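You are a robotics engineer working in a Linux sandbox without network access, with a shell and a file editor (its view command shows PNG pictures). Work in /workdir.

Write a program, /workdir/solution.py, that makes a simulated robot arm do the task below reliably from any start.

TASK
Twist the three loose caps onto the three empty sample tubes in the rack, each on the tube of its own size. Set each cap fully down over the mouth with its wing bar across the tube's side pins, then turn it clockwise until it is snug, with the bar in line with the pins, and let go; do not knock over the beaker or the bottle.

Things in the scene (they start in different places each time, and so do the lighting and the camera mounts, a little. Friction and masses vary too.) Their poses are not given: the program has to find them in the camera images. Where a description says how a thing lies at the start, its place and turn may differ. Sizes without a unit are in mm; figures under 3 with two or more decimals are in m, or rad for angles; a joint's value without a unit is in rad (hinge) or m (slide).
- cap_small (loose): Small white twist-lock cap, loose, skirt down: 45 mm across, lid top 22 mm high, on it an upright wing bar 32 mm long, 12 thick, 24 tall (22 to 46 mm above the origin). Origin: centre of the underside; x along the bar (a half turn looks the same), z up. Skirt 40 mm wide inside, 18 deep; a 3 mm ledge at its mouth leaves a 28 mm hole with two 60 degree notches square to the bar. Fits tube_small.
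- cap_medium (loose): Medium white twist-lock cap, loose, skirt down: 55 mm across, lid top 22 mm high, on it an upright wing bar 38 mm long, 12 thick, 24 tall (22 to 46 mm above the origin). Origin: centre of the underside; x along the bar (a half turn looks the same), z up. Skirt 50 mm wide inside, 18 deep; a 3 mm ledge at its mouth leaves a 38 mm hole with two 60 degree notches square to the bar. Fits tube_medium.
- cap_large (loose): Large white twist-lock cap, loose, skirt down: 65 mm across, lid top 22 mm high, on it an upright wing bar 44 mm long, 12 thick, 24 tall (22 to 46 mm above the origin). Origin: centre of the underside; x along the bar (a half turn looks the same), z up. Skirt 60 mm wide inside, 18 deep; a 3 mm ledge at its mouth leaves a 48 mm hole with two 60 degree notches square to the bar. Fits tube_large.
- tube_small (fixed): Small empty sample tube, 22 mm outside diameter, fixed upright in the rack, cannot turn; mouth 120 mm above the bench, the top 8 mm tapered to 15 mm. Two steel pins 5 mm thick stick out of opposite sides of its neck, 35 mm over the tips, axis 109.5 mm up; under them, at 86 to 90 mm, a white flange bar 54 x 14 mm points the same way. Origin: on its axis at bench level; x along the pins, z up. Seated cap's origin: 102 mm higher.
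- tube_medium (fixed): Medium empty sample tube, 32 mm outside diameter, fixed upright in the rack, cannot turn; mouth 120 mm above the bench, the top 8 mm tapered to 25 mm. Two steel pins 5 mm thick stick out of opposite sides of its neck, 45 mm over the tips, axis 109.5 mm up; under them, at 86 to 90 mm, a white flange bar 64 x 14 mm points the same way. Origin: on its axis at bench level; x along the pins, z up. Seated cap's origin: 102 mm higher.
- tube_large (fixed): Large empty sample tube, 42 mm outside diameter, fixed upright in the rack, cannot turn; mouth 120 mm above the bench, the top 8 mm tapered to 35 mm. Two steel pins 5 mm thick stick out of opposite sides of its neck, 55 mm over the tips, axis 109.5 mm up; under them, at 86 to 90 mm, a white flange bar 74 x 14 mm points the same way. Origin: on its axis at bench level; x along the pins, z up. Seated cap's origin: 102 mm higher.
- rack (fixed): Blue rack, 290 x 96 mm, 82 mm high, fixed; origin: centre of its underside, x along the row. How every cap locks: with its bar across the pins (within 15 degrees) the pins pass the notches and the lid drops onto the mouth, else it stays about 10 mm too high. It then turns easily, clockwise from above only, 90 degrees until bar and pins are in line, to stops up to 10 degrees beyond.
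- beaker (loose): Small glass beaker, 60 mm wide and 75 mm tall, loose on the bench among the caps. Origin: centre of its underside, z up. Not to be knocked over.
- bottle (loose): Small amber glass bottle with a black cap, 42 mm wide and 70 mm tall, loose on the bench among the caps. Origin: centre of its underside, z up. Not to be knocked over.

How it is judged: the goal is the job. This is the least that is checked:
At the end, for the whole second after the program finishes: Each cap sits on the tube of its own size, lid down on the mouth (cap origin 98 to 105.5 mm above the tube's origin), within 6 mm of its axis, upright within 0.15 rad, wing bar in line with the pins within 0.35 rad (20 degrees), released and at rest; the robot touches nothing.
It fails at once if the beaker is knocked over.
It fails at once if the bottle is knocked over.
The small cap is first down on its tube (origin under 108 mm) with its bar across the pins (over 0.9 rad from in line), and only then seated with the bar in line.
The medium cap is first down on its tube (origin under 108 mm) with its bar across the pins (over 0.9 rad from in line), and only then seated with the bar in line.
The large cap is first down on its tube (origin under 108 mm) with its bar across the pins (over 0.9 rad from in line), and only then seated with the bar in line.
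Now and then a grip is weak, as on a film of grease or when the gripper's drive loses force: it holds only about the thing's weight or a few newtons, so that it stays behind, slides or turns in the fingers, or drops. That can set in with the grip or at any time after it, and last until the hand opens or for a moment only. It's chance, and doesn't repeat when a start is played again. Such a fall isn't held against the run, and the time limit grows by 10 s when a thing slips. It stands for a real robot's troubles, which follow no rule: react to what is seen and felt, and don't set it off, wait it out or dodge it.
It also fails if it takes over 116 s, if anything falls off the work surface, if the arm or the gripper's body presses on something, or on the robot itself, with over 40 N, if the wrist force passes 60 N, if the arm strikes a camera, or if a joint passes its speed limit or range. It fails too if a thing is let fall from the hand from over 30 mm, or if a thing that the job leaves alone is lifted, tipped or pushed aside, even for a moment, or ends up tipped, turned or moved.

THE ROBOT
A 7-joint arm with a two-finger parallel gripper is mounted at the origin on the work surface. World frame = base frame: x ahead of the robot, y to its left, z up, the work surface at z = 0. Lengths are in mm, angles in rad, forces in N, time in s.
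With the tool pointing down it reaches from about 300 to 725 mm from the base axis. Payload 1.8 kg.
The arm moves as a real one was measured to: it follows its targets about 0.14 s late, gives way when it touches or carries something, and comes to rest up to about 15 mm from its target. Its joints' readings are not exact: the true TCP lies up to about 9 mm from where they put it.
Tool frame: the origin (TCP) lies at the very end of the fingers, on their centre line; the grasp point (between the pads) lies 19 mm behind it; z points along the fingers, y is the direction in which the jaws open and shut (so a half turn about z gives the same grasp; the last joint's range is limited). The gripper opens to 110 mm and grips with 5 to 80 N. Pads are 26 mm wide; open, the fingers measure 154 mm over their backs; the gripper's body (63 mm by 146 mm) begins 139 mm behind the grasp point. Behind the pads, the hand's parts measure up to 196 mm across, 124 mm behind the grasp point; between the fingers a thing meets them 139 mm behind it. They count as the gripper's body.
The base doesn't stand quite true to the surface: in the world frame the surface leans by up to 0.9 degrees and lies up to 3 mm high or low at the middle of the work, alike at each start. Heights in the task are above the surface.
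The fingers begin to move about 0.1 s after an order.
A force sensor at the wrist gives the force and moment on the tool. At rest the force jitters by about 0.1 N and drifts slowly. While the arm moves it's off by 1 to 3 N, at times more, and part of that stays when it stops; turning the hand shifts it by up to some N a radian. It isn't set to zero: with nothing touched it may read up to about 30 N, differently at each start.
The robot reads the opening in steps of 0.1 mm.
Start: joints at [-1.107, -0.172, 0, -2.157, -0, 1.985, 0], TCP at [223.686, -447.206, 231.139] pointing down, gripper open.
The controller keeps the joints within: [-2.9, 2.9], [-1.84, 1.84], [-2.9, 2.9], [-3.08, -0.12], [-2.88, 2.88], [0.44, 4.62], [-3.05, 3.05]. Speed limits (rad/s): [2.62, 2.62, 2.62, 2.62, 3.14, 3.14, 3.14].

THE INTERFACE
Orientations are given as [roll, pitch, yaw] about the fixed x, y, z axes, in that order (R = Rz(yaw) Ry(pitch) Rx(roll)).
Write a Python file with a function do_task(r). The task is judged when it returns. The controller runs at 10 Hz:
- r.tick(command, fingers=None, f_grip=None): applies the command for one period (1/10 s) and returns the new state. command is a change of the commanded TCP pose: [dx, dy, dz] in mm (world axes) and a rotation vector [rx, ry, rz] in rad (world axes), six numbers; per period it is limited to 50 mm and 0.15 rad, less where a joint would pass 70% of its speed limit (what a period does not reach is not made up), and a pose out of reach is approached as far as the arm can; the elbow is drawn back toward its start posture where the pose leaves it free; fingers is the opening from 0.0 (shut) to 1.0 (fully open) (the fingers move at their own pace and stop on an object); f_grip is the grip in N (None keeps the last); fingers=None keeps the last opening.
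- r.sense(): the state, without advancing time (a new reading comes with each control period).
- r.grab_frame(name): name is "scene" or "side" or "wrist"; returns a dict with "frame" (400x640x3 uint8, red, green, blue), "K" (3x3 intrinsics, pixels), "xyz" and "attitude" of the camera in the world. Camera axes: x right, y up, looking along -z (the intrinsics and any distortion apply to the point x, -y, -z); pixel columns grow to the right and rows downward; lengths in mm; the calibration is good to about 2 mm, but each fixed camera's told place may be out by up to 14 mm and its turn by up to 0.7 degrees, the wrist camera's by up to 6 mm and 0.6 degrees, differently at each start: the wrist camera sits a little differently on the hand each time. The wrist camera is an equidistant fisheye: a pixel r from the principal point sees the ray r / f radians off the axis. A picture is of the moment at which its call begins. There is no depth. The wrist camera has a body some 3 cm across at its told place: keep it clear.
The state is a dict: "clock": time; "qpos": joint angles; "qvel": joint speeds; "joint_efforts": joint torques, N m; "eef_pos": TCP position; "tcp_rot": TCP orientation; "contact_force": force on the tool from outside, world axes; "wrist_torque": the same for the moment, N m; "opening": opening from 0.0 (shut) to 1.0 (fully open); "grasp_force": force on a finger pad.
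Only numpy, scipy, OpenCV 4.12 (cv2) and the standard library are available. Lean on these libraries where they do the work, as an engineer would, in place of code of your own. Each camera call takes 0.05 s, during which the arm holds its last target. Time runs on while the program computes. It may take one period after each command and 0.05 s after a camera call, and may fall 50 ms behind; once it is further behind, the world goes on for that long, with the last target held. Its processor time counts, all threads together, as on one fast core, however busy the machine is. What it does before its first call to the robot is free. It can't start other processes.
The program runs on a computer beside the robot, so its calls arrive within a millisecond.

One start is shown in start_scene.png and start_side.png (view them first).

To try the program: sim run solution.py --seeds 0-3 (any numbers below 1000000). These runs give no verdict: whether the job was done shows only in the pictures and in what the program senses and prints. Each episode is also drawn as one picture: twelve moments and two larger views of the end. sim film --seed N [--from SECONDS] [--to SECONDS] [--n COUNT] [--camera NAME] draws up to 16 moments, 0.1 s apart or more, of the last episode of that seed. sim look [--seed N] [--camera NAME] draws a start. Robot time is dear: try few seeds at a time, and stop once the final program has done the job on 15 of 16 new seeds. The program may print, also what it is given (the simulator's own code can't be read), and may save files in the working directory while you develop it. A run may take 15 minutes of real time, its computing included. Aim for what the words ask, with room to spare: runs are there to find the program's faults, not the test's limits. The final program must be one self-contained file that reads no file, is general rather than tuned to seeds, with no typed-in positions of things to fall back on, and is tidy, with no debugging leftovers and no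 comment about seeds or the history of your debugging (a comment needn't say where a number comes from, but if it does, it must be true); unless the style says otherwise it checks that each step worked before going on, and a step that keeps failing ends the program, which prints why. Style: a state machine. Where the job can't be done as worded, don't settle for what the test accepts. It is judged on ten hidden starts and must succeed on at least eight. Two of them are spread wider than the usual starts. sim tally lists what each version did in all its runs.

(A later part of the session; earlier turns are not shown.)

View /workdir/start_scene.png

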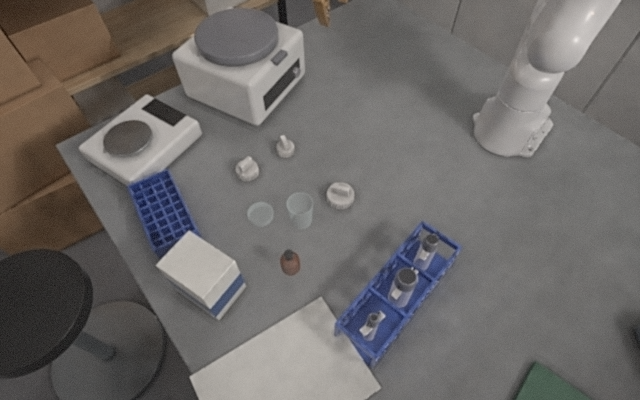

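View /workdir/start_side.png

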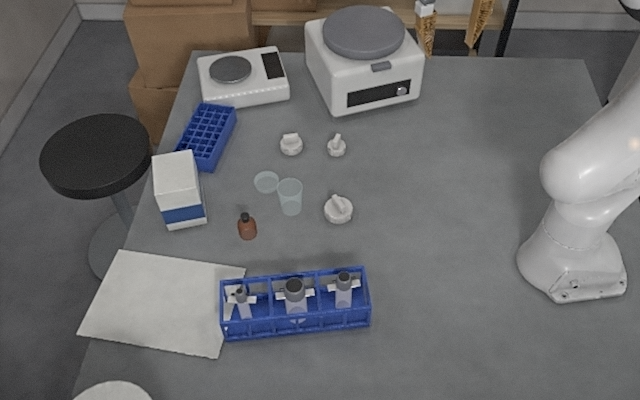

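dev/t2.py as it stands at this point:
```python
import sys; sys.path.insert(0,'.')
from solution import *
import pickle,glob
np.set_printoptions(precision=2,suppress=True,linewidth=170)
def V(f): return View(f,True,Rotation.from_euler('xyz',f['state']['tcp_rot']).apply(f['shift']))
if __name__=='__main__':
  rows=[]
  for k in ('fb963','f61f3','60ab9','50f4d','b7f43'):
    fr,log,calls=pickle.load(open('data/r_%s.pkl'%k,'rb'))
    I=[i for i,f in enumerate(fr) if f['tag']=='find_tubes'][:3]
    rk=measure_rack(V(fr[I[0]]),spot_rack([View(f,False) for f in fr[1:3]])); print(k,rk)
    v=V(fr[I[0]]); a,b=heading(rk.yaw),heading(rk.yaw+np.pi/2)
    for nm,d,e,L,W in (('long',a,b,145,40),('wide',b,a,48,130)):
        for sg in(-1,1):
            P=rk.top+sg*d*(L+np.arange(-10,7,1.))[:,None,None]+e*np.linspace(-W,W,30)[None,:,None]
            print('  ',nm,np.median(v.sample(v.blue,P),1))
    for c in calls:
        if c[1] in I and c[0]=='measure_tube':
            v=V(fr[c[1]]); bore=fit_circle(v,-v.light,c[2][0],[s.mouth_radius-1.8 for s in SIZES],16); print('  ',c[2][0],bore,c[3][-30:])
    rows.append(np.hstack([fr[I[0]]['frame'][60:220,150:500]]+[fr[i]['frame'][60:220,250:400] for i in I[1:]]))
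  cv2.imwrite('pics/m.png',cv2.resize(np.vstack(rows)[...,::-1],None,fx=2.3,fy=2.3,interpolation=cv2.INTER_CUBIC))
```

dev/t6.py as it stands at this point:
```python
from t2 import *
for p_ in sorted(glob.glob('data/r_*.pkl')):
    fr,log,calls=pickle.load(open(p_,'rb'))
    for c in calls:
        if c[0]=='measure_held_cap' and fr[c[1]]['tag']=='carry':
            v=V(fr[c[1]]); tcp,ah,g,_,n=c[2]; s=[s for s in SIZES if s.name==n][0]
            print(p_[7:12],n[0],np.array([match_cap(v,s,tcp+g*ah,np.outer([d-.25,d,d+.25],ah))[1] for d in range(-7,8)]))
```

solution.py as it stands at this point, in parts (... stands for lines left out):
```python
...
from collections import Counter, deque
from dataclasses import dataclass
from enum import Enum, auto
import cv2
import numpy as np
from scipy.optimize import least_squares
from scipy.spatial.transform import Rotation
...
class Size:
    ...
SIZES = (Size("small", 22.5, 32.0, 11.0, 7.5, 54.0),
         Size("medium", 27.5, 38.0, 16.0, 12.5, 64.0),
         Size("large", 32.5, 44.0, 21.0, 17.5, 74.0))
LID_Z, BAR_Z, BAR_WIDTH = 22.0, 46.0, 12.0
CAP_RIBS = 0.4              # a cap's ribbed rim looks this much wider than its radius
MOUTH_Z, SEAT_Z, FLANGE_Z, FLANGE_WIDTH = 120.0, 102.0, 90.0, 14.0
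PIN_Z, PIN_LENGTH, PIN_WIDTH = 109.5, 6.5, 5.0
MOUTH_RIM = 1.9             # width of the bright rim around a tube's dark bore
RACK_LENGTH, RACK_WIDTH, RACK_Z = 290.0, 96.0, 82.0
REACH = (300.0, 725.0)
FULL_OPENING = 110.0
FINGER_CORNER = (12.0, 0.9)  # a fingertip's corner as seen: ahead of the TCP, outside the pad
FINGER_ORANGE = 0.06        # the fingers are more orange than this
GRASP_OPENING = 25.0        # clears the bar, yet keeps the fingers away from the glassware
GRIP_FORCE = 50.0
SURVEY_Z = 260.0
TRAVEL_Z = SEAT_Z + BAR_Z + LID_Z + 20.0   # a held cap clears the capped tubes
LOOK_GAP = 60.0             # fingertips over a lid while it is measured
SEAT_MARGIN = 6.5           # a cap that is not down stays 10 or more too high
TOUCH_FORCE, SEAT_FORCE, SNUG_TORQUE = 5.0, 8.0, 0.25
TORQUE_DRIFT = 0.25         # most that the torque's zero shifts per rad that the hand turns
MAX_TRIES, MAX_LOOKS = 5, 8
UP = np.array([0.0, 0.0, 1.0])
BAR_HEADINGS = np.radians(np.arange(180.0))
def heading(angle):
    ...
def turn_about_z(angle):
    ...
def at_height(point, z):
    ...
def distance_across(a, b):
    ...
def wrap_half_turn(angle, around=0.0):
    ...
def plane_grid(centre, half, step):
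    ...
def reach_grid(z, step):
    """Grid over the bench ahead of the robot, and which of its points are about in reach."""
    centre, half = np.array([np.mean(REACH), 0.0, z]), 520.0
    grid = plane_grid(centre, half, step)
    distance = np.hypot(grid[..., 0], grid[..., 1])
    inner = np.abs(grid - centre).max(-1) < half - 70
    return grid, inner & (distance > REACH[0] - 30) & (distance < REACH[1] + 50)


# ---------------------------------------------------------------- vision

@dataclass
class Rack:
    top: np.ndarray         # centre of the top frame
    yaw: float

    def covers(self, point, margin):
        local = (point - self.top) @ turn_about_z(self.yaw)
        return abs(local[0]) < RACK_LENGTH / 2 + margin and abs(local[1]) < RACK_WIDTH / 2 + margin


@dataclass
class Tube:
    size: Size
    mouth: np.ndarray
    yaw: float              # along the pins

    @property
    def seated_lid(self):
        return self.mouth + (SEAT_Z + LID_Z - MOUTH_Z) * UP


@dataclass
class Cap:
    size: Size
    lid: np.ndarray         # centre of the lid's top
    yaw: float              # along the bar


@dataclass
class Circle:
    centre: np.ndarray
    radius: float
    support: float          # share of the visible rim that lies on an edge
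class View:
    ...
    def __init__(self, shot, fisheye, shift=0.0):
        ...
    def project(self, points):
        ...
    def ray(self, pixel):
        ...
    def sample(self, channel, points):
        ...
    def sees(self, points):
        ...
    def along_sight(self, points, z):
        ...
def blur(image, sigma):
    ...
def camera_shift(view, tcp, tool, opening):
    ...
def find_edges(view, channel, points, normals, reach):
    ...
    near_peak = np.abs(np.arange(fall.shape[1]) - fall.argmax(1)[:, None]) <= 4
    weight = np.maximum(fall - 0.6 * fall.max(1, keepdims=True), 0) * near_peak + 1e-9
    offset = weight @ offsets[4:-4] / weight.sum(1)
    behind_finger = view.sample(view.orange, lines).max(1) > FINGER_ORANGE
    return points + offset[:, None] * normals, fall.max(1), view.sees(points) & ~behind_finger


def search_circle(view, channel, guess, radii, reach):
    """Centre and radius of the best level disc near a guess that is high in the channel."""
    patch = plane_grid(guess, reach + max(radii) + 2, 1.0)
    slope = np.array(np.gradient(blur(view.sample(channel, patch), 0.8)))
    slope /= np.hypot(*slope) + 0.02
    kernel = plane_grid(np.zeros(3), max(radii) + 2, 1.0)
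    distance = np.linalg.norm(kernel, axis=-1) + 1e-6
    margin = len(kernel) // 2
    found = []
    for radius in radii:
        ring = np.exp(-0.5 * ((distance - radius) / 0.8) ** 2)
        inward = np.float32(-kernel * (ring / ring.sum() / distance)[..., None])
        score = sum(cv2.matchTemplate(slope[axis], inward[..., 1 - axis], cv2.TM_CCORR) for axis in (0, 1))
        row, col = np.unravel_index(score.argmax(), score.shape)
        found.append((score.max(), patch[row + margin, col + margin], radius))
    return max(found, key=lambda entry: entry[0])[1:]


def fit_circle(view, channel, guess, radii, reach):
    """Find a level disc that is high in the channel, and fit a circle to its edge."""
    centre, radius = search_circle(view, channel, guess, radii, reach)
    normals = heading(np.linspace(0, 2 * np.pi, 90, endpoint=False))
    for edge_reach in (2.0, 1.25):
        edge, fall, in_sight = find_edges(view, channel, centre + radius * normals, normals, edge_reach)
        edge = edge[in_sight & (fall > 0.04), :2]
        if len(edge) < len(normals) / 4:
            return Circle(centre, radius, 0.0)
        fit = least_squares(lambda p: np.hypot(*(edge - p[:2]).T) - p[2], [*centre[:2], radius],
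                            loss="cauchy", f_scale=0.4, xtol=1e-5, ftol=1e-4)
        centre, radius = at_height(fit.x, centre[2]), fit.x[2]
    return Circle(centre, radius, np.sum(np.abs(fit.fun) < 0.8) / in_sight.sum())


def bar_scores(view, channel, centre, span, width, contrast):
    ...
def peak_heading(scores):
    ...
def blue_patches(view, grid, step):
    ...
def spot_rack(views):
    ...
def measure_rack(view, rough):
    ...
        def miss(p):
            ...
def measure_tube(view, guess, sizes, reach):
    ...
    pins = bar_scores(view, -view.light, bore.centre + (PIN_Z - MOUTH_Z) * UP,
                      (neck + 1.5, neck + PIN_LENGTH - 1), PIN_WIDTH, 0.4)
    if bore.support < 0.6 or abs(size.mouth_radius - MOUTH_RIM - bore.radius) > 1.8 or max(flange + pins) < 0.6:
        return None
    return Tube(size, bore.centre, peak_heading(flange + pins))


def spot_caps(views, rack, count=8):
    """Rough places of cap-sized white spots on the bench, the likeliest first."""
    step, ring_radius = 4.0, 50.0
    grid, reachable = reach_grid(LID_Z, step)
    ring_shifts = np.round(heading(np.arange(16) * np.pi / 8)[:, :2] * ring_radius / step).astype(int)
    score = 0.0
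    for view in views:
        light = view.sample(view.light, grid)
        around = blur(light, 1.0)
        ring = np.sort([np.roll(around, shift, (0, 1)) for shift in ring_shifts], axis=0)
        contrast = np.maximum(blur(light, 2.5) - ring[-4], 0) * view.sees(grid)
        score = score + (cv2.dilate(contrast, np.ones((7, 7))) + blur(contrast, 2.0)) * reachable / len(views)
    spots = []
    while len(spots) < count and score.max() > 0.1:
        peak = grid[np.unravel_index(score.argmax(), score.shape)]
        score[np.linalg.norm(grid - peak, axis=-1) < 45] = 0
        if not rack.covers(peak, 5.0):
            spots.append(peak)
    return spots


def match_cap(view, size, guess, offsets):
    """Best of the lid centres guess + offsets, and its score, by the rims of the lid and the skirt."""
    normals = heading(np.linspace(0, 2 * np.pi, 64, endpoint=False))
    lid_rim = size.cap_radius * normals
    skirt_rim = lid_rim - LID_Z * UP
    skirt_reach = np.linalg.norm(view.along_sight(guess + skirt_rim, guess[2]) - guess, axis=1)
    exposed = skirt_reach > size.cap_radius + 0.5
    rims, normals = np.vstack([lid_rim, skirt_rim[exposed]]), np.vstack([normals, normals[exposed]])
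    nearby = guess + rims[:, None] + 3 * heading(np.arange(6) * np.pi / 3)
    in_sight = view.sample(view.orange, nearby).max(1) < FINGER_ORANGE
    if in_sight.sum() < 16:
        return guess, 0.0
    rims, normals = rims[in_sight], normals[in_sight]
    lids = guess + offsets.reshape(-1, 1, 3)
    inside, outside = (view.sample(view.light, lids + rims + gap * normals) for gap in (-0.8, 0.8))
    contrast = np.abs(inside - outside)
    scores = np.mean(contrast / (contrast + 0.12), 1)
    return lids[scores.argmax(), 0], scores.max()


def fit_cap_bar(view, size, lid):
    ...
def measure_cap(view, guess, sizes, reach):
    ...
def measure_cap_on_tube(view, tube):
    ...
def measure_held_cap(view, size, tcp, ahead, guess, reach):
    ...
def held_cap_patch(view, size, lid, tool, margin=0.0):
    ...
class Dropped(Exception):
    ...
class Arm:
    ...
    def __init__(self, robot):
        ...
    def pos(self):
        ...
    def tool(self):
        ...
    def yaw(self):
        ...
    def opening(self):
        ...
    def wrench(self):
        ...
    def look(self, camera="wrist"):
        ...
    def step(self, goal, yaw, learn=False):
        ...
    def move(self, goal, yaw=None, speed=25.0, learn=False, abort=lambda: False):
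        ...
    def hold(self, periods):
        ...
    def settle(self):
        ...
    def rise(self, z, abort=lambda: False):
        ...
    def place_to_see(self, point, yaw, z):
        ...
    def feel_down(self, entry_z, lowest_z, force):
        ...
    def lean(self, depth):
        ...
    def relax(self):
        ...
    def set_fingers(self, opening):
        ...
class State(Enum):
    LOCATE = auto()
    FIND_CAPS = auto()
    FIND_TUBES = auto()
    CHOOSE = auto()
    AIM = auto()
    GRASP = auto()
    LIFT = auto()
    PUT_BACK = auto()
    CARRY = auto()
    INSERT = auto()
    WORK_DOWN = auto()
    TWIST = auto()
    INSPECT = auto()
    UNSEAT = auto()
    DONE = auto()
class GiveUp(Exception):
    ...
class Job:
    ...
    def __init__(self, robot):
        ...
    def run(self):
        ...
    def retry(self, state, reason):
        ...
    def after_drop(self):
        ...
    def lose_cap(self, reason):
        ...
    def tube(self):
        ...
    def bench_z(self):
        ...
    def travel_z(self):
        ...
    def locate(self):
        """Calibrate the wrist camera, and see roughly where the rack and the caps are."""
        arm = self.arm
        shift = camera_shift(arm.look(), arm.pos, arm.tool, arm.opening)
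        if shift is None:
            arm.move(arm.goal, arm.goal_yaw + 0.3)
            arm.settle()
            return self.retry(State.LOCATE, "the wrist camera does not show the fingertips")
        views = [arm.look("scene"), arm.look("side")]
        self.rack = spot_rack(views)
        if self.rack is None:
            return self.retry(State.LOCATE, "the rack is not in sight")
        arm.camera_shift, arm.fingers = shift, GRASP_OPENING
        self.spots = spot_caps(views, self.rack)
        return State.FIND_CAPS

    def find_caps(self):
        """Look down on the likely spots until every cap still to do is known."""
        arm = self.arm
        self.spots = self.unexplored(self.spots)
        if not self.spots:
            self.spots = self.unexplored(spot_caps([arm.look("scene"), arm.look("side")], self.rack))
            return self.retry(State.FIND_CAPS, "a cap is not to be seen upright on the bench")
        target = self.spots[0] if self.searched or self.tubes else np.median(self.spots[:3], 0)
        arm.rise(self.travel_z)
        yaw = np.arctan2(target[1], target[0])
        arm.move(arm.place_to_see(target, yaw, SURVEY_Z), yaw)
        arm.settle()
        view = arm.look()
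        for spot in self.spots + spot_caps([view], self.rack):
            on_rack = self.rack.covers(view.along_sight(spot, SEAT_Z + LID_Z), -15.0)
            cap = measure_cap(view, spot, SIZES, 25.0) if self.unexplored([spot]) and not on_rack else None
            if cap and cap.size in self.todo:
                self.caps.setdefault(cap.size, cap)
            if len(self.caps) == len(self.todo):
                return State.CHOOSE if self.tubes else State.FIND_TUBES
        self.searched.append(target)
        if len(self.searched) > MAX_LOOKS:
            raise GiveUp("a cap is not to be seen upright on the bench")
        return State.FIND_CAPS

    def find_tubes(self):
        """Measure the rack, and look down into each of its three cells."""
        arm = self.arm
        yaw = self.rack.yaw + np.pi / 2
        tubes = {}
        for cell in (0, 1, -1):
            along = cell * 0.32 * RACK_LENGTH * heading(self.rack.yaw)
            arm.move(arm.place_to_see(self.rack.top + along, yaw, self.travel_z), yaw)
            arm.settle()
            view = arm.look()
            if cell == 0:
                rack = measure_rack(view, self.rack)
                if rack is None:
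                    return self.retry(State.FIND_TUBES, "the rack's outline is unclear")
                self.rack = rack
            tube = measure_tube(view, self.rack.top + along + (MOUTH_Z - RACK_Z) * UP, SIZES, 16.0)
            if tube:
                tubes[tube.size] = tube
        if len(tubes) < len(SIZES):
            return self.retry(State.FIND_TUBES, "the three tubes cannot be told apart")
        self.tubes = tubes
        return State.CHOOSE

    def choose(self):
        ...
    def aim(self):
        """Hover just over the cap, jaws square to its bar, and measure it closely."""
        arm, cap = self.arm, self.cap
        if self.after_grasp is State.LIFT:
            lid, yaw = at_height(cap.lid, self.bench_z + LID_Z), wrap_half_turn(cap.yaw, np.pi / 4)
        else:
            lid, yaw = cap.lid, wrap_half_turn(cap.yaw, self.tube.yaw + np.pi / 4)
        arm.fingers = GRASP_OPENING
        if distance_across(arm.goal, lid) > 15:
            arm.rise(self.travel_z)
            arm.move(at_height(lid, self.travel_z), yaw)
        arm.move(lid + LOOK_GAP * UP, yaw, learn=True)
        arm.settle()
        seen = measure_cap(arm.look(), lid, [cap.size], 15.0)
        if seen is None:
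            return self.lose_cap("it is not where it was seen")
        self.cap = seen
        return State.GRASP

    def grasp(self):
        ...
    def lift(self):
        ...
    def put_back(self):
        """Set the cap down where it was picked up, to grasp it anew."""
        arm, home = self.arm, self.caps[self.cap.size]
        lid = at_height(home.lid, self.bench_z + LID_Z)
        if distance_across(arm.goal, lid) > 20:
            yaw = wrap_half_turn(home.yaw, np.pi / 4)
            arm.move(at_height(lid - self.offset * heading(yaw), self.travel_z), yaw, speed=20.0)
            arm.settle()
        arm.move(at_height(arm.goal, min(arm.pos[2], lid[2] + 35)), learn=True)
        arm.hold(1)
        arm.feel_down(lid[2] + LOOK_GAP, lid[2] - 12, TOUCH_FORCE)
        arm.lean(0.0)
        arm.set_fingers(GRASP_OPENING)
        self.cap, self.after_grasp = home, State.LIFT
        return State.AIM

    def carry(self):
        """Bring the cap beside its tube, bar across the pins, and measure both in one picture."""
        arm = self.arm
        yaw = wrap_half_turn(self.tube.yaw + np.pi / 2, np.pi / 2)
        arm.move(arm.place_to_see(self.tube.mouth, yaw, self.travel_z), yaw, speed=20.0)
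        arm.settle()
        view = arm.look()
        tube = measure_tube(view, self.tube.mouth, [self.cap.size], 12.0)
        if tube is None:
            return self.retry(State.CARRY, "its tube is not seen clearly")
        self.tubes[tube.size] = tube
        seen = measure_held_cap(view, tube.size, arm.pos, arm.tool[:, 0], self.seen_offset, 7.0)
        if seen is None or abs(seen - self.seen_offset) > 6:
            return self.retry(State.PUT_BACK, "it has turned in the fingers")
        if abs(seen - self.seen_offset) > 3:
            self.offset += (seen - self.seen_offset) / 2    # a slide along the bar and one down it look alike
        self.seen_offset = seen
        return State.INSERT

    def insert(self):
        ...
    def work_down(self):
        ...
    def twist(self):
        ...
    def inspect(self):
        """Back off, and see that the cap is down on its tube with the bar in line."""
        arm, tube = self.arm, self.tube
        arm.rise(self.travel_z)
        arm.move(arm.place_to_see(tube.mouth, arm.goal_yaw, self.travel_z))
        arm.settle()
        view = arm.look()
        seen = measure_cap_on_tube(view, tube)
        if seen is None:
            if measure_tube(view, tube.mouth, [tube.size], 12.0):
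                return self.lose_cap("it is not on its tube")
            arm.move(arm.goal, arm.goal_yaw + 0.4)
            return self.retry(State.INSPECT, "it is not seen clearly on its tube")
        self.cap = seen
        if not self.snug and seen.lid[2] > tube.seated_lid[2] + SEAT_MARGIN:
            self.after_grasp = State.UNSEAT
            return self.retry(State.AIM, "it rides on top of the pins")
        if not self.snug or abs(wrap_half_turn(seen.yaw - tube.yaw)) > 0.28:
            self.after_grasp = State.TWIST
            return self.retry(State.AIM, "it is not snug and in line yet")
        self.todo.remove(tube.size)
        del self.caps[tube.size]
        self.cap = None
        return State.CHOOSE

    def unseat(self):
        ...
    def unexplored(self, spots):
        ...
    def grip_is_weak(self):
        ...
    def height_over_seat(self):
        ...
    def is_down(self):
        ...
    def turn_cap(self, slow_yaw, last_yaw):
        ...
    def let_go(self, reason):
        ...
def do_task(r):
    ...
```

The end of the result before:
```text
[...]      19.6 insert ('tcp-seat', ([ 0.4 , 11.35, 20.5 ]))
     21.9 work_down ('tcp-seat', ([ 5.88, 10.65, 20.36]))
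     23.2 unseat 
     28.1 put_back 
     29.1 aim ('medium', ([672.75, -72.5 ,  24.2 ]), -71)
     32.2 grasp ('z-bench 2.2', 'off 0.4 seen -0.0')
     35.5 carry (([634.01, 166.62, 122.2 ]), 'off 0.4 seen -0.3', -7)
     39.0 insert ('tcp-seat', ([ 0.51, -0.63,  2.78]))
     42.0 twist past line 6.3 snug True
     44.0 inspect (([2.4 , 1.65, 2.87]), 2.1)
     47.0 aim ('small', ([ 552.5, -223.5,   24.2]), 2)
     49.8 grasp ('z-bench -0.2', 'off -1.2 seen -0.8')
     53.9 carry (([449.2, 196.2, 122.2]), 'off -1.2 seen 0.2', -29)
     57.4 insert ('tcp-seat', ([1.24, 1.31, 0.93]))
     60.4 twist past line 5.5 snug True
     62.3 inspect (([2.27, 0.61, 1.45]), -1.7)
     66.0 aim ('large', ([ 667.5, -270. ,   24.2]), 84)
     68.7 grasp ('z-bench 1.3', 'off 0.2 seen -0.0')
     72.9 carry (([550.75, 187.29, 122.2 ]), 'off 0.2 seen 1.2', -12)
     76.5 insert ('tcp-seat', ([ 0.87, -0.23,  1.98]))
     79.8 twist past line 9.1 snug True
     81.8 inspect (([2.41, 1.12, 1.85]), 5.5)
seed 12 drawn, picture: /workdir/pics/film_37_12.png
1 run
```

```bash
cd /workdir; python3 - <<'E'
s=open('solution.py').read()
def rep(a,b,n=1):
    global s
    assert s.count(a)>=1,a
    s=s.replace(a,b)
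def between(a,b,new):
    global s
    i=s.index(a); j=s.index(b,i); s=s[:i]+new+s[j:]
between("def search_circle(","def fit_circle(",'''def disc_scores(view, channel, guess, radii, reach, step):
    """A grid of centres around a guess, and per radius their scores for a disc high in the channel."""
    kernel = plane_grid(0.0, max(radii) + 2, step)
    margin = len(kernel) // 2
    patch = plane_grid(guess, reach + margin * step, step)
    slope = np.array(np.gradient(blur(view.sample(channel, patch), 0.8)))
    slope *= view.sees(patch) / (np.hypot(*slope) + 0.02 * step)
    distance = np.linalg.norm(kernel, axis=-1) + 1e-6
    scores = []
    for radius in radii:
        ring = np.exp(-0.5 * ((distance - radius) / (0.8 * step)) ** 2)
        inward = np.float32(-kernel * (ring / ring.sum() / distance)[..., None])
        scores.append(cv2.matchTemplate(slope[0], inward[..., 1], cv2.TM_CCORR)
                      + cv2.matchTemplate(slope[1], inward[..., 0], cv2.TM_CCORR))
    return patch[margin:-margin, margin:-margin], np.array(scores)


def search_circle(view, channel, guess, radii, reach):
    """Centre and radius of the best level disc near a guess that is high in the channel."""
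    centres, scores = disc_scores(view, channel, guess, radii, reach, 1.0)
    which, row, col = np.unravel_index(scores.argmax(), scores.shape)
    return centres[row, col], radii[which]


''')
between("def spot_caps(","def match_cap(",'''def best_spots(grid, scores, least, rack):
    """The highest separate peaks of a score over the bench, leaving out the rack."""
    spots = []
    while len(spots) < 6 and scores.max() > least:
        peak = grid[np.unravel_index(scores.argmax(), scores.shape)]
        scores = scores * (np.linalg.norm(grid - peak, axis=-1) > 42)
        if not rack.covers(peak, 5.0):
            spots.append(peak)
    return spots


def spot_caps_afar(views, rack):
    """Rough places of cap-sized white spots in the fixed cameras' views, the likeliest first."""
    step, ring_radius = 4.0, 50.0
    grid, reachable = reach_grid(LID_Z, step)
    ring_shifts = np.round(heading(np.arange(16) * np.pi / 8)[:, :2] * ring_radius / step).astype(int)
    scores = 0.0
    for view in views:
        light = view.sample(view.light, grid)
        around = blur(light, 1.0)
        ring = np.sort([np.roll(around, shift, (0, 1)) for shift in ring_shifts], axis=0)
        contrast = np.maximum(blur(light, 2.5) - ring[-4], 0) * view.sees(grid)
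        scores = scores + cv2.dilate(contrast, np.ones((7, 7))) + blur(contrast, 2.0)
    return best_spots(grid, scores * reachable / len(views), 0.1, rack)


def spot_caps_below(view, rack):
    """Rough places of cap-sized bright discs under the wrist camera, the likeliest first."""
    radii = [size.cap_radius for size in SIZES]
    centres, scores = disc_scores(view, view.light, at_height(view.pos, LID_Z), radii, 300.0, 2.0)
    return best_spots(centres, scores.max(0), 0.35, rack)


''')
rep("self.spots + spot_caps([view], self.rack)","spot_caps_below(view, self.rack) + self.spots")
rep("spot_caps(views, self.rack)","spot_caps_afar(views, self.rack)")
rep('''            self.spots = self.unexplored(spot_caps([arm.look("scene"), arm.look("side")], self.rack))
''','''            self.spots = spot_caps_afar([arm.look("scene"), arm.look("side")], self.rack)
''')
rep("wrap_half_turn(cap.yaw, np.pi / 4)","cap.pick_yaw")
rep("wrap_half_turn(home.yaw, np.pi / 4)","home.pick_yaw")
rep('''    yaw: float              # along the bar

''','''    yaw: float              # along the bar

    @property
    def pick_yaw(self):
        """Hand heading for picking it up that leaves the last joint well inside its range."""
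        return wrap_half_turn(self.yaw, np.arctan2(self.lid[1], self.lid[0]) + 0.9)

''')
rep('''        tube = measure_tube(view, self.tube.mouth, [self.cap.size], 12.0)
        if tube is None:
            return self.retry(State.CARRY, "its tube is not seen clearly")
        self.tubes[tube.size] = tube
        seen = measure_held_cap(view, tube.size,''','''        size = self.cap.size
        self.tubes[size] = measure_tube(view, self.tube.mouth, [size], 12.0) or self.tube
        seen = measure_held_cap(view, size,''')
rep('''        yaw = self.rack.yaw + np.pi / 2
''','''        yaw = self.rack.yaw + np.pi / 2 - 0.2 * sum(self.failures.values())    # a new view for each try
''')
rep("            arm.move(arm.goal, arm.goal_yaw + 0.4)\n","            arm.move(arm.goal, arm.goal_yaw + 0.3)\n")
open('solution.py','w').write(s)
E
cat > dev/t7.py <<'E'
from t2 import *
import time
for p_ in sorted(glob.glob('data/r_*.pkl')):
    fr,log,calls=pickle.load(open(p_,'rb')); rk=spot_rack([View(f,False) for f in fr[1:3]])
    v=V([f for f in fr if f['tag']=='find_caps' and f['name']=='wrist'][0]); t=time.time(); sp=spot_caps_below(v,rk); t=time.time()-t
    o=[]
    for x in sp+spot_caps_afar([View(f,False) for f in fr[1:3]],rk):
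        c=measure_cap(v,x,SIZES,25.); o.append(c.size.name[0] if c else '-')
    print(p_,len(sp),''.join(o[:len(sp)]),''.join(o[len(sp):]),'%.3f'%t)
E
python3 dev/t7.py; cat solution.py
```

```text
data/r_10e72.pkl 6 lms--- lm--s- 0.028
data/r_2f47b.pkl 6 mls--- -lsmm- 0.029
data/r_41462.pkl 6 lsm--- lms--- 0.030
data/r_4cbdb.pkl 6 lms--- lms--- 0.028
data/r_50f4d.pkl 6 lms--- lms--- 0.031
data/r_60ab9.pkl 6 mls--- ml-s-- 0.028
data/r_adafd.pkl 6 msl--- lms--- 0.038
data/r_b7f43.pkl 6 ls---- sl---- 0.027
data/r_bb1f1.pkl 5 mls-- lsm--- 0.026
data/r_eba48.pkl 6 lms--- lms--- 0.028
data/r_f61f3.pkl 6 lsm-s- lms--l 0.030
data/r_fb963.pkl 6 lms--- lms--- 0.029
"""Twist three loose caps onto their sample tubes.

The fixed cameras show roughly where things are. The wrist camera, calibrated on the
fingertips, measures each cap and tube from close by, and the wrist sensor feels the
lid, the tube mouth and the end of the turn. `Job` is the state machine.
Lengths are in mm, angles in rad, forces in N and torques in N m.
"""
from collections import Counter, deque
from dataclasses import dataclass
from enum import Enum, auto

import cv2
import numpy as np
from scipy.optimize import least_squares
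from scipy.spatial.transform import Rotation

cv2.setNumThreads(1)


@dataclass(frozen=True)
class Size:
    name: str
    cap_radius: float
    bar_length: float
    tube_radius: float
    mouth_radius: float
    flange_length: float


SIZES = (Size("small", 22.5, 32.0, 11.0, 7.5, 54.0),
         Size("medium", 27.5, 38.0, 16.0, 12.5, 64.0),
         Size("large", 32.5, 44.0, 21.0, 17.5, 74.0))
LID_Z, BAR_Z, BAR_WIDTH = 22.0, 46.0, 12.0
CAP_RIBS = 0.4              # a cap's ribbed rim looks this much wider than its radius
MOUTH_Z, SEAT_Z, FLANGE_Z, FLANGE_WIDTH = 120.0, 102.0, 90.0, 14.0
PIN_Z, PIN_LENGTH, PIN_WIDTH = 109.5, 6.5, 5.0
MOUTH_RIM = 1.9             # width of the bright rim around a tube's dark bore
RACK_LENGTH, RACK_WIDTH, RACK_Z = 290.0, 96.0, 82.0

REACH = (300.0, 725.0)
FULL_OPENING = 110.0
FINGER_CORNER = (12.0, 0.9)  # a fingertip's corner as seen: ahead of the TCP, outside the pad
FINGER_ORANGE = 0.06        # the fingers are more orange than this
GRASP_OPENING = 25.0        # clears the bar, yet keeps the fingers away from the glassware
GRIP_FORCE = 50.0
SURVEY_Z = 260.0
TRAVEL_Z = SEAT_Z + BAR_Z + LID_Z + 20.0   # a held cap clears the capped tubes
LOOK_GAP = 60.0             # fingertips over a lid while it is measured
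SEAT_MARGIN = 6.5           # a cap that is not down stays 10 or more too high
TOUCH_FORCE, SEAT_FORCE, SNUG_TORQUE = 5.0, 8.0, 0.25
TORQUE_DRIFT = 0.25         # most that the torque's zero shifts per rad that the hand turns
MAX_TRIES, MAX_LOOKS = 5, 8

UP = np.array([0.0, 0.0, 1.0])
BAR_HEADINGS = np.radians(np.arange(180.0))


# ---------------------------------------------------------------- geometry

def heading(angle):
    """Horizontal unit vector(s) at the given angle(s) from the x axis."""
    return np.stack([np.cos(angle), np.sin(angle), np.zeros_like(angle)], -1)


def turn_about_z(angle):
    return Rotation.from_euler("z", angle).as_matrix()


def at_height(point, z):
    return np.array([point[0], point[1], z])


def distance_across(a, b):
    return np.hypot(*(a - b)[:2])


def wrap_half_turn(angle, around=0.0):
    """The angle, give or take half turns, that is nearest to `around`."""
    return around + (angle - around + np.pi / 2) % np.pi - np.pi / 2


def plane_grid(centre, half, step):
    """Level square grid of world points; rows run along y and columns along x."""
    ticks = np.arange(-round(half / step), round(half / step) + 1) * step
    x, y = np.meshgrid(ticks, ticks)
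    return np.asarray(centre) + np.dstack([x, y, np.zeros_like(x)])


def reach_grid(z, step):
    """Grid over the bench ahead of the robot, and which of its points are about in reach."""
    centre, half = np.array([np.mean(REACH), 0.0, z]), 520.0
    grid = plane_grid(centre, half, step)
    distance = np.hypot(grid[..., 0], grid[..., 1])
    inner = np.abs(grid - centre).max(-1) < half - 70
    return grid, inner & (distance > REACH[0] - 30) & (distance < REACH[1] + 50)


# ---------------------------------------------------------------- vision

@dataclass
class Rack:
    top: np.ndarray         # centre of the top frame
    yaw: float

    def covers(self, point, margin):
        local = (point - self.top) @ turn_about_z(self.yaw)
        return abs(local[0]) < RACK_LENGTH / 2 + margin and abs(local[1]) < RACK_WIDTH / 2 + margin


@dataclass
class Tube:
    size: Size
    mouth: np.ndarray
    yaw: float              # along the pins

    @property
    def seated_lid(self):
        return self.mouth + (SEAT_Z + LID_Z - MOUTH_Z) * UP


@dataclass
class Cap:
    size: Size
    lid: np.ndarray         # centre of the lid's top
    yaw: float              # along the bar

    @property
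    def pick_yaw(self):
        """Hand heading for picking it up that leaves the last joint well inside its range."""
        return wrap_half_turn(self.yaw, np.arctan2(self.lid[1], self.lid[0]) + 0.9)


@dataclass
class Circle:
    centre: np.ndarray
    radius: float
    support: float          # share of the visible rim that lies on an edge


class View:
    """One picture, as brightness and two colour channels, and the camera that took it."""

    def __init__(self, shot, fisheye, shift=0.0):
        self.fisheye = fisheye
        self.focal, self.centre = shot["K"][0, 0], shot["K"][:2, 2]
        self.pos = np.asarray(shot["xyz"]) + shift
        self.axes = Rotation.from_euler("xyz", shot["attitude"]).as_matrix() * [1, -1, -1]
        red, green, blue = cv2.split(shot["frame"].astype(np.float32) + 8)
        total = red + green + blue
        self.light = np.log(total)
        self.blue = np.minimum((2 * blue - red - green) / total, 0.32)   # same in light and shade
        self.orange = (red - blue) / total

    def project(self, points):
        local = (points - self.pos) @ self.axes
        if self.fisheye:
            off_axis = np.hypot(local[..., 0], local[..., 1]) + 1e-9
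            scale = np.arctan2(off_axis, local[..., 2]) / off_axis
        else:
            scale = 1 / np.maximum(local[..., 2], 1e-3)
        return local[..., :2] * scale[..., None] * self.focal + self.centre

    def ray(self, pixel):
        """World direction seen by a pixel of the fisheye."""
        offset = (pixel - self.centre) / self.focal
        angle = np.linalg.norm(offset)
        return self.axes @ np.append(offset * np.sinc(angle / np.pi), np.cos(angle))

    def sample(self, channel, points):
        """Values of a channel where a two-dimensional array of world points appears."""
        pixels = self.project(points).astype(np.float32)
        return cv2.remap(channel, pixels, None, cv2.INTER_LINEAR, borderMode=cv2.BORDER_REPLICATE)

    def sees(self, points):
        pixels = self.project(points)
        return np.all((pixels > 1) & (pixels < np.array(self.light.shape[::-1]) - 2), -1)

    def along_sight(self, points, z):
        """The points at height z that appear where the given ones do."""
        return self.pos + (points - self.pos) * (z - self.pos[2]) / (points[..., 2:] - self.pos[2])


def blur(image, sigma):
    return cv2.GaussianBlur(image, (0, 0), sigma)


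def camera_shift(view, tcp, tool, opening):
    """The wrist camera's real place less its told one, in tool axes, from the fingertips."""
    zoom, half = 4, 20
    across, corners = [], []
    for side in (-1, 1):
        corner = tcp + tool @ [FINGER_CORNER[0], side * (opening / 2 + FINGER_CORNER[1]), 0.0]
        left, top = np.round(view.project(corner)).astype(int) - half
        window = np.s_[top:top + 2 * half, left:left + 2 * half]
        orange, light = view.orange[window], view.light[window]
        unlike_bench = ((orange - np.median(orange[:6])) / 0.06
                        + np.maximum(np.median(light[:6]) - light, 0) / 0.3)
        mask = cv2.resize(unlike_bench, None, fx=zoom, fy=zoom, interpolation=cv2.INTER_CUBIC) > 1
        if not 0.02 < mask.mean() < 0.6:
            return None
        _, labels, stats, _ = cv2.connectedComponentsWithStats(mask.astype(np.uint8))
        rows, cols = np.nonzero(labels == 1 + stats[1:, cv2.CC_STAT_AREA].argmax())
        tip = np.argsort(rows + 0.6 * side * cols)[:12]
        ray = view.ray((np.array([cols[tip].mean(), rows[tip].mean()]) + 0.5) / zoom - 0.5 + [left, top])
        across.append(np.eye(3) - np.outer(ray, ray))
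        corners.append(corner)
    camera = np.linalg.solve(sum(across), sum(a @ corner for a, corner in zip(across, corners)))
    shift = tool.T @ (camera - view.pos)
    return shift if np.abs(shift).max() < 12 else None


def find_edges(view, channel, points, normals, reach):
    """Steepest fall of a channel along each normal: its place, its size, and if it is in sight."""
    offsets = np.arange(-reach - 1, reach + 1.1, 0.25)
    lines = points[:, None] + offsets[:, None] * normals[:, None]
    profile = view.sample(channel, lines)
    fall = profile[:, :-8] - profile[:, 8:]
    near_peak = np.abs(np.arange(fall.shape[1]) - fall.argmax(1)[:, None]) <= 4
    weight = np.maximum(fall - 0.6 * fall.max(1, keepdims=True), 0) * near_peak + 1e-9
    offset = weight @ offsets[4:-4] / weight.sum(1)
    behind_finger = view.sample(view.orange, lines).max(1) > FINGER_ORANGE
    return points + offset[:, None] * normals, fall.max(1), view.sees(points) & ~behind_finger


def disc_scores(view, channel, guess, radii, reach, step):
    """A grid of centres around a guess, and per radius their scores for a disc high in the channel."""
    kernel = plane_grid(0.0, max(radii) + 2, step)
    margin = len(kernel) // 2
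    patch = plane_grid(guess, reach + margin * step, step)
    slope = np.array(np.gradient(blur(view.sample(channel, patch), 0.8)))
    slope *= view.sees(patch) / (np.hypot(*slope) + 0.02 * step)
    distance = np.linalg.norm(kernel, axis=-1) + 1e-6
    scores = []
    for radius in radii:
        ring = np.exp(-0.5 * ((distance - radius) / (0.8 * step)) ** 2)
        inward = np.float32(-kernel * (ring / ring.sum() / distance)[..., None])
        scores.append(cv2.matchTemplate(slope[0], inward[..., 1], cv2.TM_CCORR)
                      + cv2.matchTemplate(slope[1], inward[..., 0], cv2.TM_CCORR))
    return patch[margin:-margin, margin:-margin], np.array(scores)


def search_circle(view, channel, guess, radii, reach):
    """Centre and radius of the best level disc near a guess that is high in the channel."""
    centres, scores = disc_scores(view, channel, guess, radii, reach, 1.0)
    which, row, col = np.unravel_index(scores.argmax(), scores.shape)
    return centres[row, col], radii[which]


def fit_circle(view, channel, guess, radii, reach):
    """Find a level disc that is high in the channel, and fit a circle to its edge."""
    centre, radius = search_circle(view, channel, guess, radii, reach)
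    normals = heading(np.linspace(0, 2 * np.pi, 90, endpoint=False))
    for edge_reach in (2.0, 1.25):
        edge, fall, in_sight = find_edges(view, channel, centre + radius * normals, normals, edge_reach)
        edge = edge[in_sight & (fall > 0.04), :2]
        if len(edge) < len(normals) / 4:
            return Circle(centre, radius, 0.0)
        fit = least_squares(lambda p: np.hypot(*(edge - p[:2]).T) - p[2], [*centre[:2], radius],
                            loss="cauchy", f_scale=0.4, xtol=1e-5, ftol=1e-4)
        centre, radius = at_height(fit.x, centre[2]), fit.x[2]
    return Circle(centre, radius, np.sum(np.abs(fit.fun) < 0.8) / in_sight.sum())


def bar_scores(view, channel, centre, span, width, contrast):
    """For each of BAR_HEADINGS, a score up to 1 for a level bar through centre that is high in the channel.

    The bar's long edges are looked for over `span`, a range of distances from the centre.
    """
    along, across = heading(BAR_HEADINGS)[:, None], heading(BAR_HEADINGS + np.pi / 2)[:, None]
    spine = centre + np.outer([-1, 1], np.linspace(*span, 10)).reshape(-1, 1) * along
    scores = 0.0
    for side in (-1, 1):
        inside = view.sample(channel, spine + side * (width / 2 - 1.7) * across)
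        outside = view.sample(channel, spine + side * (width / 2 + 1.7) * across)
        scores = scores + np.tanh((inside - outside) / contrast).mean(1) / 2
    return scores


def peak_heading(scores):
    near_peak = np.abs(wrap_half_turn(BAR_HEADINGS - BAR_HEADINGS[scores.argmax()])) < 0.3
    weight = np.maximum(scores - 0.75 * scores.max(), 0) * near_peak
    return np.angle(weight @ np.exp(2j * BAR_HEADINGS)) / 2


def blue_patches(view, grid, step):
    """Bounding rectangles of the blue patches on a grid, as (centre, yaw, length, width)."""
    mask = ((view.sample(view.blue, grid) > 0.2) & view.sees(grid)).astype(np.uint8)
    mask = cv2.morphologyEx(mask, cv2.MORPH_CLOSE, np.ones((3, 3), np.uint8))
    for outline in cv2.findContours(mask, cv2.RETR_EXTERNAL, cv2.CHAIN_APPROX_SIMPLE)[0]:
        (col, row), sides, angle = cv2.minAreaRect(outline)
        yaw = wrap_half_turn(np.radians(angle + 90 * (sides[0] < sides[1])))
        yield grid[0, 0] + step * np.array([col, row, 0.0]), yaw, step * max(sides), step * min(sides)


def spot_rack(views):
    """Rough pose of the rack: the tightest blue patch that can be its outline."""
    step = 3.0
    grid, _ = reach_grid(RACK_Z / 2, step)
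    found = [(length * width, Rack(at_height(centre, RACK_Z), yaw))
             for view in views for centre, yaw, length, width in blue_patches(view, grid, step)
             if 0.9 * RACK_LENGTH < length < RACK_LENGTH + RACK_Z
             and 0.9 * RACK_WIDTH < width < RACK_WIDTH + RACK_Z + 20
             and REACH[0] < np.hypot(*centre[:2]) < REACH[1]]
    return min(found, key=lambda entry: entry[0])[1] if found else None


def measure_rack(view, rough):
    """Pose of the rack's top frame, seen from above; its apparent size gives its height."""
    step = 1.5
    patches = list(blue_patches(view, plane_grid(rough.top, 200.0, step), step))
    if not patches:
        return None
    top, yaw, length, _ = max(patches, key=lambda patch: patch[2] * patch[3])
    if abs(length / RACK_LENGTH - 1) > 0.08:
        return None
    outline, outward = [], []
    for sign in (-1, 1):
        outline += [(x * RACK_LENGTH, sign * RACK_WIDTH / 2, 0) for x in np.linspace(-0.46, 0.46, 30)]
        outline += [(sign * RACK_LENGTH / 2, y * RACK_WIDTH, 0) for y in np.linspace(-0.42, 0.42, 20)]
        outward += [(0, sign, 0)] * 30 + [(sign, 0, 0)] * 20
    outline, outward = np.array(outline), np.array(outward)
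    for reach in (7.0, 2.5):
        turn = turn_about_z(yaw)
        edge, fall, in_sight = find_edges(view, view.blue, top + outline @ turn.T, outward @ turn.T, reach)
        good = in_sight & (fall > 0.04)
        if good.mean() < 0.5:
            return None
        rays = (edge[good] - view.pos) / (top[2] - view.pos[2])

        def miss(p):
            local = (view.pos + rays * (p[2] - view.pos[2]) - p[:3]) @ turn_about_z(p[3])
            return np.sum((local - outline[good]) * outward[good], 1)

        fit = least_squares(miss, [*top, yaw], loss="cauchy", f_scale=reach / 4,
< truncated lines 347-635 >
...f.seen_offset = 0.0      # the same by the wrist camera alone, when it was grasped
        self.patch = None           # how it looked in the fingers then
        self.after_grasp = State.LIFT
        self.snug = False           # the end of its turn was felt

    def run(self):
        state = State.LOCATE
        try:
            while state is not State.DONE:
                try:
                    state = getattr(self, state.name.lower())()
                except Dropped:
                    state = self.after_drop()
            print("All three caps are locked on their tubes.")
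        except GiveUp as reason:
            print(f"Giving up: {reason}.")

    def retry(self, state, reason):
        """Count a failure and go on with `state`, unless the same failure keeps coming."""
        if self.cap:
            reason = f"{self.cap.size.name} cap: {reason}"
        self.failures[reason] += 1
        if self.failures[reason] >= MAX_TRIES:
            raise GiveUp(f"{reason}, {MAX_TRIES} times")
        print(f"{self.arm.state['clock']:.1f} s: {reason}; next: {state.name}")
        return state

    def after_drop(self):
        """The cap has left the fingers: it is on its tube if the hand was over that, else on the bench."""
        self.arm.holding, self.arm.fingers, self.snug = False, GRASP_OPENING, False
        if distance_across(self.arm.pos, self.tube.mouth) < 20:
            return self.retry(State.INSPECT, "it slipped out of the fingers over its tube")
        return self.lose_cap("it slipped out of the fingers")

    def lose_cap(self, reason):
        """Forget where the present cap was, and look for it afresh."""
        self.caps.pop(self.cap.size, None)
        self.spots, self.searched = [at_height(self.arm.pos, LID_Z)], []
        return self.retry(State.FIND_CAPS, reason)

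    @property
    def tube(self):
        return self.tubes[self.cap.size]

    @property
    def bench_z(self):
        return self.rack.top[2] - RACK_Z

    @property
    def travel_z(self):
        return self.bench_z + TRAVEL_Z

    def locate(self):
        """Calibrate the wrist camera, and see roughly where the rack and the caps are."""
        arm = self.arm
        shift = camera_shift(arm.look(), arm.pos, arm.tool, arm.opening)
        if shift is None:
            arm.move(arm.goal, arm.goal_yaw + 0.3)
            arm.settle()
            return self.retry(State.LOCATE, "the wrist camera does not show the fingertips")
        views = [arm.look("scene"), arm.look("side")]
        self.rack = spot_rack(views)
        if self.rack is None:
            return self.retry(State.LOCATE, "the rack is not in sight")
        arm.camera_shift, arm.fingers = shift, GRASP_OPENING
        self.spots = spot_caps_afar(views, self.rack)
        return State.FIND_CAPS

    def find_caps(self):
        """Look down on the likely spots until every cap still to do is known."""
        arm = self.arm
        self.spots = self.unexplored(self.spots)
        if not self.spots:
            self.spots = spot_caps_afar([arm.look("scene"), arm.look("side")], self.rack)
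            return self.retry(State.FIND_CAPS, "a cap is not to be seen upright on the bench")
        target = self.spots[0] if self.searched or self.tubes else np.median(self.spots[:3], 0)
        arm.rise(self.travel_z)
        yaw = np.arctan2(target[1], target[0])
        arm.move(arm.place_to_see(target, yaw, SURVEY_Z), yaw)
        arm.settle()
        view = arm.look()
        for spot in spot_caps_below(view, self.rack) + self.spots:
            on_rack = self.rack.covers(view.along_sight(spot, SEAT_Z + LID_Z), -15.0)
            cap = measure_cap(view, spot, SIZES, 25.0) if self.unexplored([spot]) and not on_rack else None
            if cap and cap.size in self.todo:
                self.caps.setdefault(cap.size, cap)
            if len(self.caps) == len(self.todo):
                return State.CHOOSE if self.tubes else State.FIND_TUBES
        self.searched.append(target)
        if len(self.searched) > MAX_LOOKS:
            raise GiveUp("a cap is not to be seen upright on the bench")
        return State.FIND_CAPS

    def find_tubes(self):
        """Measure the rack, and look down into each of its three cells."""
        arm = self.arm
        yaw = self.rack.yaw + np.pi / 2 - 0.2 * sum(self.failures.values())    # a new view for each try
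        tubes = {}
        for cell in (0, 1, -1):
            along = cell * 0.32 * RACK_LENGTH * heading(self.rack.yaw)
            arm.move(arm.place_to_see(self.rack.top + along, yaw, self.travel_z), yaw)
            arm.settle()
            view = arm.look()
            if cell == 0:
                rack = measure_rack(view, self.rack)
                if rack is None:
                    return self.retry(State.FIND_TUBES, "the rack's outline is unclear")
                self.rack = rack
            tube = measure_tube(view, self.rack.top + along + (MOUTH_Z - RACK_Z) * UP, SIZES, 16.0)
            if tube:
                tubes[tube.size] = tube
        if len(tubes) < len(SIZES):
            return self.retry(State.FIND_TUBES, "the three tubes cannot be told apart")
        self.tubes = tubes
        return State.CHOOSE

    def choose(self):
        """Take the nearest cap next."""
        if not self.todo:
            return State.DONE
        self.cap = min(self.caps.values(), key=lambda cap: distance_across(cap.lid, self.arm.pos))
        self.after_grasp, self.snug = State.LIFT, False
        return State.AIM

    def aim(self):
        """Hover just over the cap, jaws square to its bar, and measure it closely."""
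        arm, cap = self.arm, self.cap
        if self.after_grasp is State.LIFT:
            lid, yaw = at_height(cap.lid, self.bench_z + LID_Z), cap.pick_yaw
        else:
            lid, yaw = cap.lid, wrap_half_turn(cap.yaw, self.tube.yaw + np.pi / 4)
        arm.fingers = GRASP_OPENING
        if distance_across(arm.goal, lid) > 15:
            arm.rise(self.travel_z)
            arm.move(at_height(lid, self.travel_z), yaw)
        arm.move(lid + LOOK_GAP * UP, yaw, learn=True)
        arm.settle()
        seen = measure_cap(arm.look(), lid, [cap.size], 15.0)
        if seen is None:
            return self.lose_cap("it is not where it was seen")
        self.cap = seen
        return State.GRASP

    def grasp(self):
        """Lower the fingertips onto the lid, and close them on the bar."""
        arm, cap = self.arm, self.cap
        arm.move(at_height(cap.lid, arm.goal[2] - 8), wrap_half_turn(cap.yaw, arm.goal_yaw))
        touched = arm.feel_down(cap.lid[2] + BAR_Z - LID_Z + 2, cap.lid[2] - 12, TOUCH_FORCE)
        arm.lean(2.0)
        if not touched or arm.pos[2] > cap.lid[2] + 12:
            return self.let_go("the fingertips did not land on the lid")
        arm.set_fingers(0.0)
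        if self.grip_is_weak():
            return self.let_go("the jaws did not close firmly on the bar")
        view, ahead = arm.look(), arm.tool[:, 0]
        expected = (cap.lid - arm.pos) @ ahead
        seen = measure_held_cap(view, cap.size, arm.pos, ahead, expected, 3.5)
        if seen is None:
            return self.let_go("it is not seen in the fingers")
        self.offset, self.seen_offset = (expected + seen) / 2, seen
        self.patch = held_cap_patch(view, cap.size, arm.pos + self.offset * ahead, arm.tool)
        arm.holding = True
        return self.after_grasp

    def lift(self):
        """Raise the cap a little, and see that it comes along before going higher."""
        arm, margin = self.arm, 6.0
        arm.move(arm.goal + 26 * UP, abort=self.grip_is_weak)
        arm.hold(2)
        view = arm.look()
        patch = held_cap_patch(view, self.cap.size, arm.pos + self.offset * arm.tool[:, 0], arm.tool, margin)
        likeness = cv2.matchTemplate(patch, self.patch, cv2.TM_CCOEFF_NORMED)[0]
        shift = np.linspace(-margin, margin, len(likeness))[likeness.argmax()]
        if abs(shift) > 0.75 or likeness.max() < 0.7:
            return self.retry(State.PUT_BACK, "it slips in the fingers")
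        arm.rise(self.travel_z, abort=self.grip_is_weak)
        if self.grip_is_weak():
            return self.retry(State.PUT_BACK, "the grip has gone weak")
        return State.CARRY

    def put_back(self):
        """Set the cap down where it was picked up, to grasp it anew."""
        arm, home = self.arm, self.caps[self.cap.size]
        lid = at_height(home.lid, self.bench_z + LID_Z)
        if distance_across(arm.goal, lid) > 20:
            yaw = home.pick_yaw
            arm.move(at_height(lid - self.offset * heading(yaw), self.travel_z), yaw, speed=20.0)
            arm.settle()
        arm.move(at_height(arm.goal, min(arm.pos[2], lid[2] + 35)), learn=True)
        arm.hold(1)
        arm.feel_down(lid[2] + LOOK_GAP, lid[2] - 12, TOUCH_FORCE)
        arm.lean(0.0)
        arm.set_fingers(GRASP_OPENING)
        self.cap, self.after_grasp = home, State.LIFT
        return State.AIM

    def carry(self):
        """Bring the cap beside its tube, bar across the pins, and measure both in one picture."""
        arm = self.arm
        yaw = wrap_half_turn(self.tube.yaw + np.pi / 2, np.pi / 2)
        arm.move(arm.place_to_see(self.tube.mouth, yaw, self.travel_z), yaw, speed=20.0)
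        arm.settle()
        view = arm.look()
        size = self.cap.size
        self.tubes[size] = measure_tube(view, self.tube.mouth, [size], 12.0) or self.tube
        seen = measure_held_cap(view, size, arm.pos, arm.tool[:, 0], self.seen_offset, 7.0)
        if seen is None or abs(seen - self.seen_offset) > 6:
            return self.retry(State.PUT_BACK, "it has turned in the fingers")
        if abs(seen - self.seen_offset) > 3:
            self.offset += (seen - self.seen_offset) / 2    # a slide along the bar and one down it look alike
        self.seen_offset = seen
        return State.INSERT

    def insert(self):
        """Lower the cap over the mouth until its lid rests there."""
        arm, tube = self.arm, self.tube
        yaw = wrap_half_turn(tube.yaw + np.pi / 2, arm.goal_yaw)
        seat = tube.seated_lid - self.offset * heading(yaw)
        arm.move(at_height(seat, self.travel_z), yaw)
        arm.hold(1)
        arm.feel_down(seat[2] + MOUTH_Z - SEAT_Z + 3, seat[2] - 10, SEAT_FORCE)
        return State.TWIST if self.is_down() else self.retry(State.WORK_DOWN, "it stopped short of its seat")

    def work_down(self):
        """Rub the cap around to free it. If it is then nearly down, the turn will tell if it locks."""
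        arm = self.arm
        centre, yaw = arm.goal, arm.goal_yaw
        for phase in np.linspace(0, 4 * np.pi, 20):
            arm.step(centre + 8 * np.sin(phase / 4) * heading(phase), yaw + 0.12 * np.sin(1.5 * phase))
        arm.hold(2)
        if -SEAT_MARGIN < self.height_over_seat() < 2 * SEAT_MARGIN:
            return State.TWIST
        return self.retry(State.UNSEAT, "it will not go down over the mouth")

    def twist(self):
        """Turn the cap clockwise until it is snug, and let go."""
        arm = self.arm
        in_line = wrap_half_turn(self.tube.yaw, arm.goal_yaw - np.pi / 4)
        stopped = self.turn_cap(in_line, in_line - 0.5)
        self.snug = stopped and arm.yaw < in_line + 0.15
        if not self.snug and not self.is_down():
            return self.retry(State.UNSEAT, "it turns on top of the pins")
        arm.relax()
        arm.set_fingers(GRASP_OPENING)
        return State.INSPECT

    def inspect(self):
        """Back off, and see that the cap is down on its tube with the bar in line."""
        arm, tube = self.arm, self.tube
        arm.rise(self.travel_z)
        arm.move(arm.place_to_see(tube.mouth, arm.goal_yaw, self.travel_z))
        arm.settle()
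        view = arm.look()
        seen = measure_cap_on_tube(view, tube)
        if seen is None:
            if measure_tube(view, tube.mouth, [tube.size], 12.0):
                return self.lose_cap("it is not on its tube")
            arm.move(arm.goal, arm.goal_yaw + 0.3)
            return self.retry(State.INSPECT, "it is not seen clearly on its tube")
        self.cap = seen
        if not self.snug and seen.lid[2] > tube.seated_lid[2] + SEAT_MARGIN:
            self.after_grasp = State.UNSEAT
            return self.retry(State.AIM, "it rides on top of the pins")
        if not self.snug or abs(wrap_half_turn(seen.yaw - tube.yaw)) > 0.28:
            self.after_grasp = State.TWIST
            return self.retry(State.AIM, "it is not snug and in line yet")
        self.todo.remove(tube.size)
        del self.caps[tube.size]
        self.cap = None
        return State.CHOOSE

    def unseat(self):
        """Turn a cap that missed the pins back across them, and lift it for another try."""
        arm = self.arm
        across = wrap_half_turn(self.tube.yaw + np.pi / 2, arm.goal_yaw + np.pi / 3)
        self.turn_cap(across, across)
        arm.relax()
        if self.grip_is_weak():
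            arm.set_fingers(GRASP_OPENING)
            return self.retry(State.INSPECT, "the grip is too weak to lift it")
        arm.move(arm.goal + 34 * UP)
        arm.hold(2)
        if arm.goal[2] - arm.pos[2] > 22:
            arm.relax()
            return self.retry(State.TWIST, "the pins hold it after all")
        arm.rise(self.travel_z)
        return State.PUT_BACK

    # -- shared by the states

    def unexplored(self, spots):
        known = self.searched + [cap.lid for cap in self.caps.values()]
        return [spot for spot in spots if all(distance_across(spot, place) > 30 for place in known)]

    def grip_is_weak(self):
        return self.arm.state["grasp_force"] < GRIP_FORCE / 2 or not BAR_WIDTH / 2 < self.arm.opening < BAR_WIDTH + 3

    def height_over_seat(self):
        return self.arm.pos[2] - self.tube.seated_lid[2]

    def is_down(self):
        return abs(self.height_over_seat()) < SEAT_MARGIN

    def turn_cap(self, slow_yaw, last_yaw):
        """Turn the held cap about its axis, pressing lightly. Return whether a stop was felt."""
        arm = self.arm
        arm.lean(8.0)
        zero = arm.wrench[5]
        axis = arm.goal + self.offset * heading(arm.goal_yaw)
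        sense = np.sign(last_yaw - arm.goal_yaw)
        while sense * (last_yaw - arm.goal_yaw) > 0 and arm.opening < BAR_WIDTH + 3:
            stride = np.clip(sense * (slow_yaw - arm.goal_yaw) / 2.5, 0.025, 0.1)
            yaw = arm.goal_yaw + sense * stride
            arm.step(axis - self.offset * heading(yaw), yaw)
            torque = arm.wrench[5] - zero
            if -sense * torque > SNUG_TORQUE:
                return True
            zero += np.clip(torque, -TORQUE_DRIFT * stride, TORQUE_DRIFT * stride)
        return False

    def let_go(self, reason):
        """Open the hand over the standing cap, and start again from a fresh look at it."""
        self.arm.set_fingers(GRASP_OPENING)
        return self.retry(State.AIM, reason)


def do_task(r):
    Job(r).run()
```

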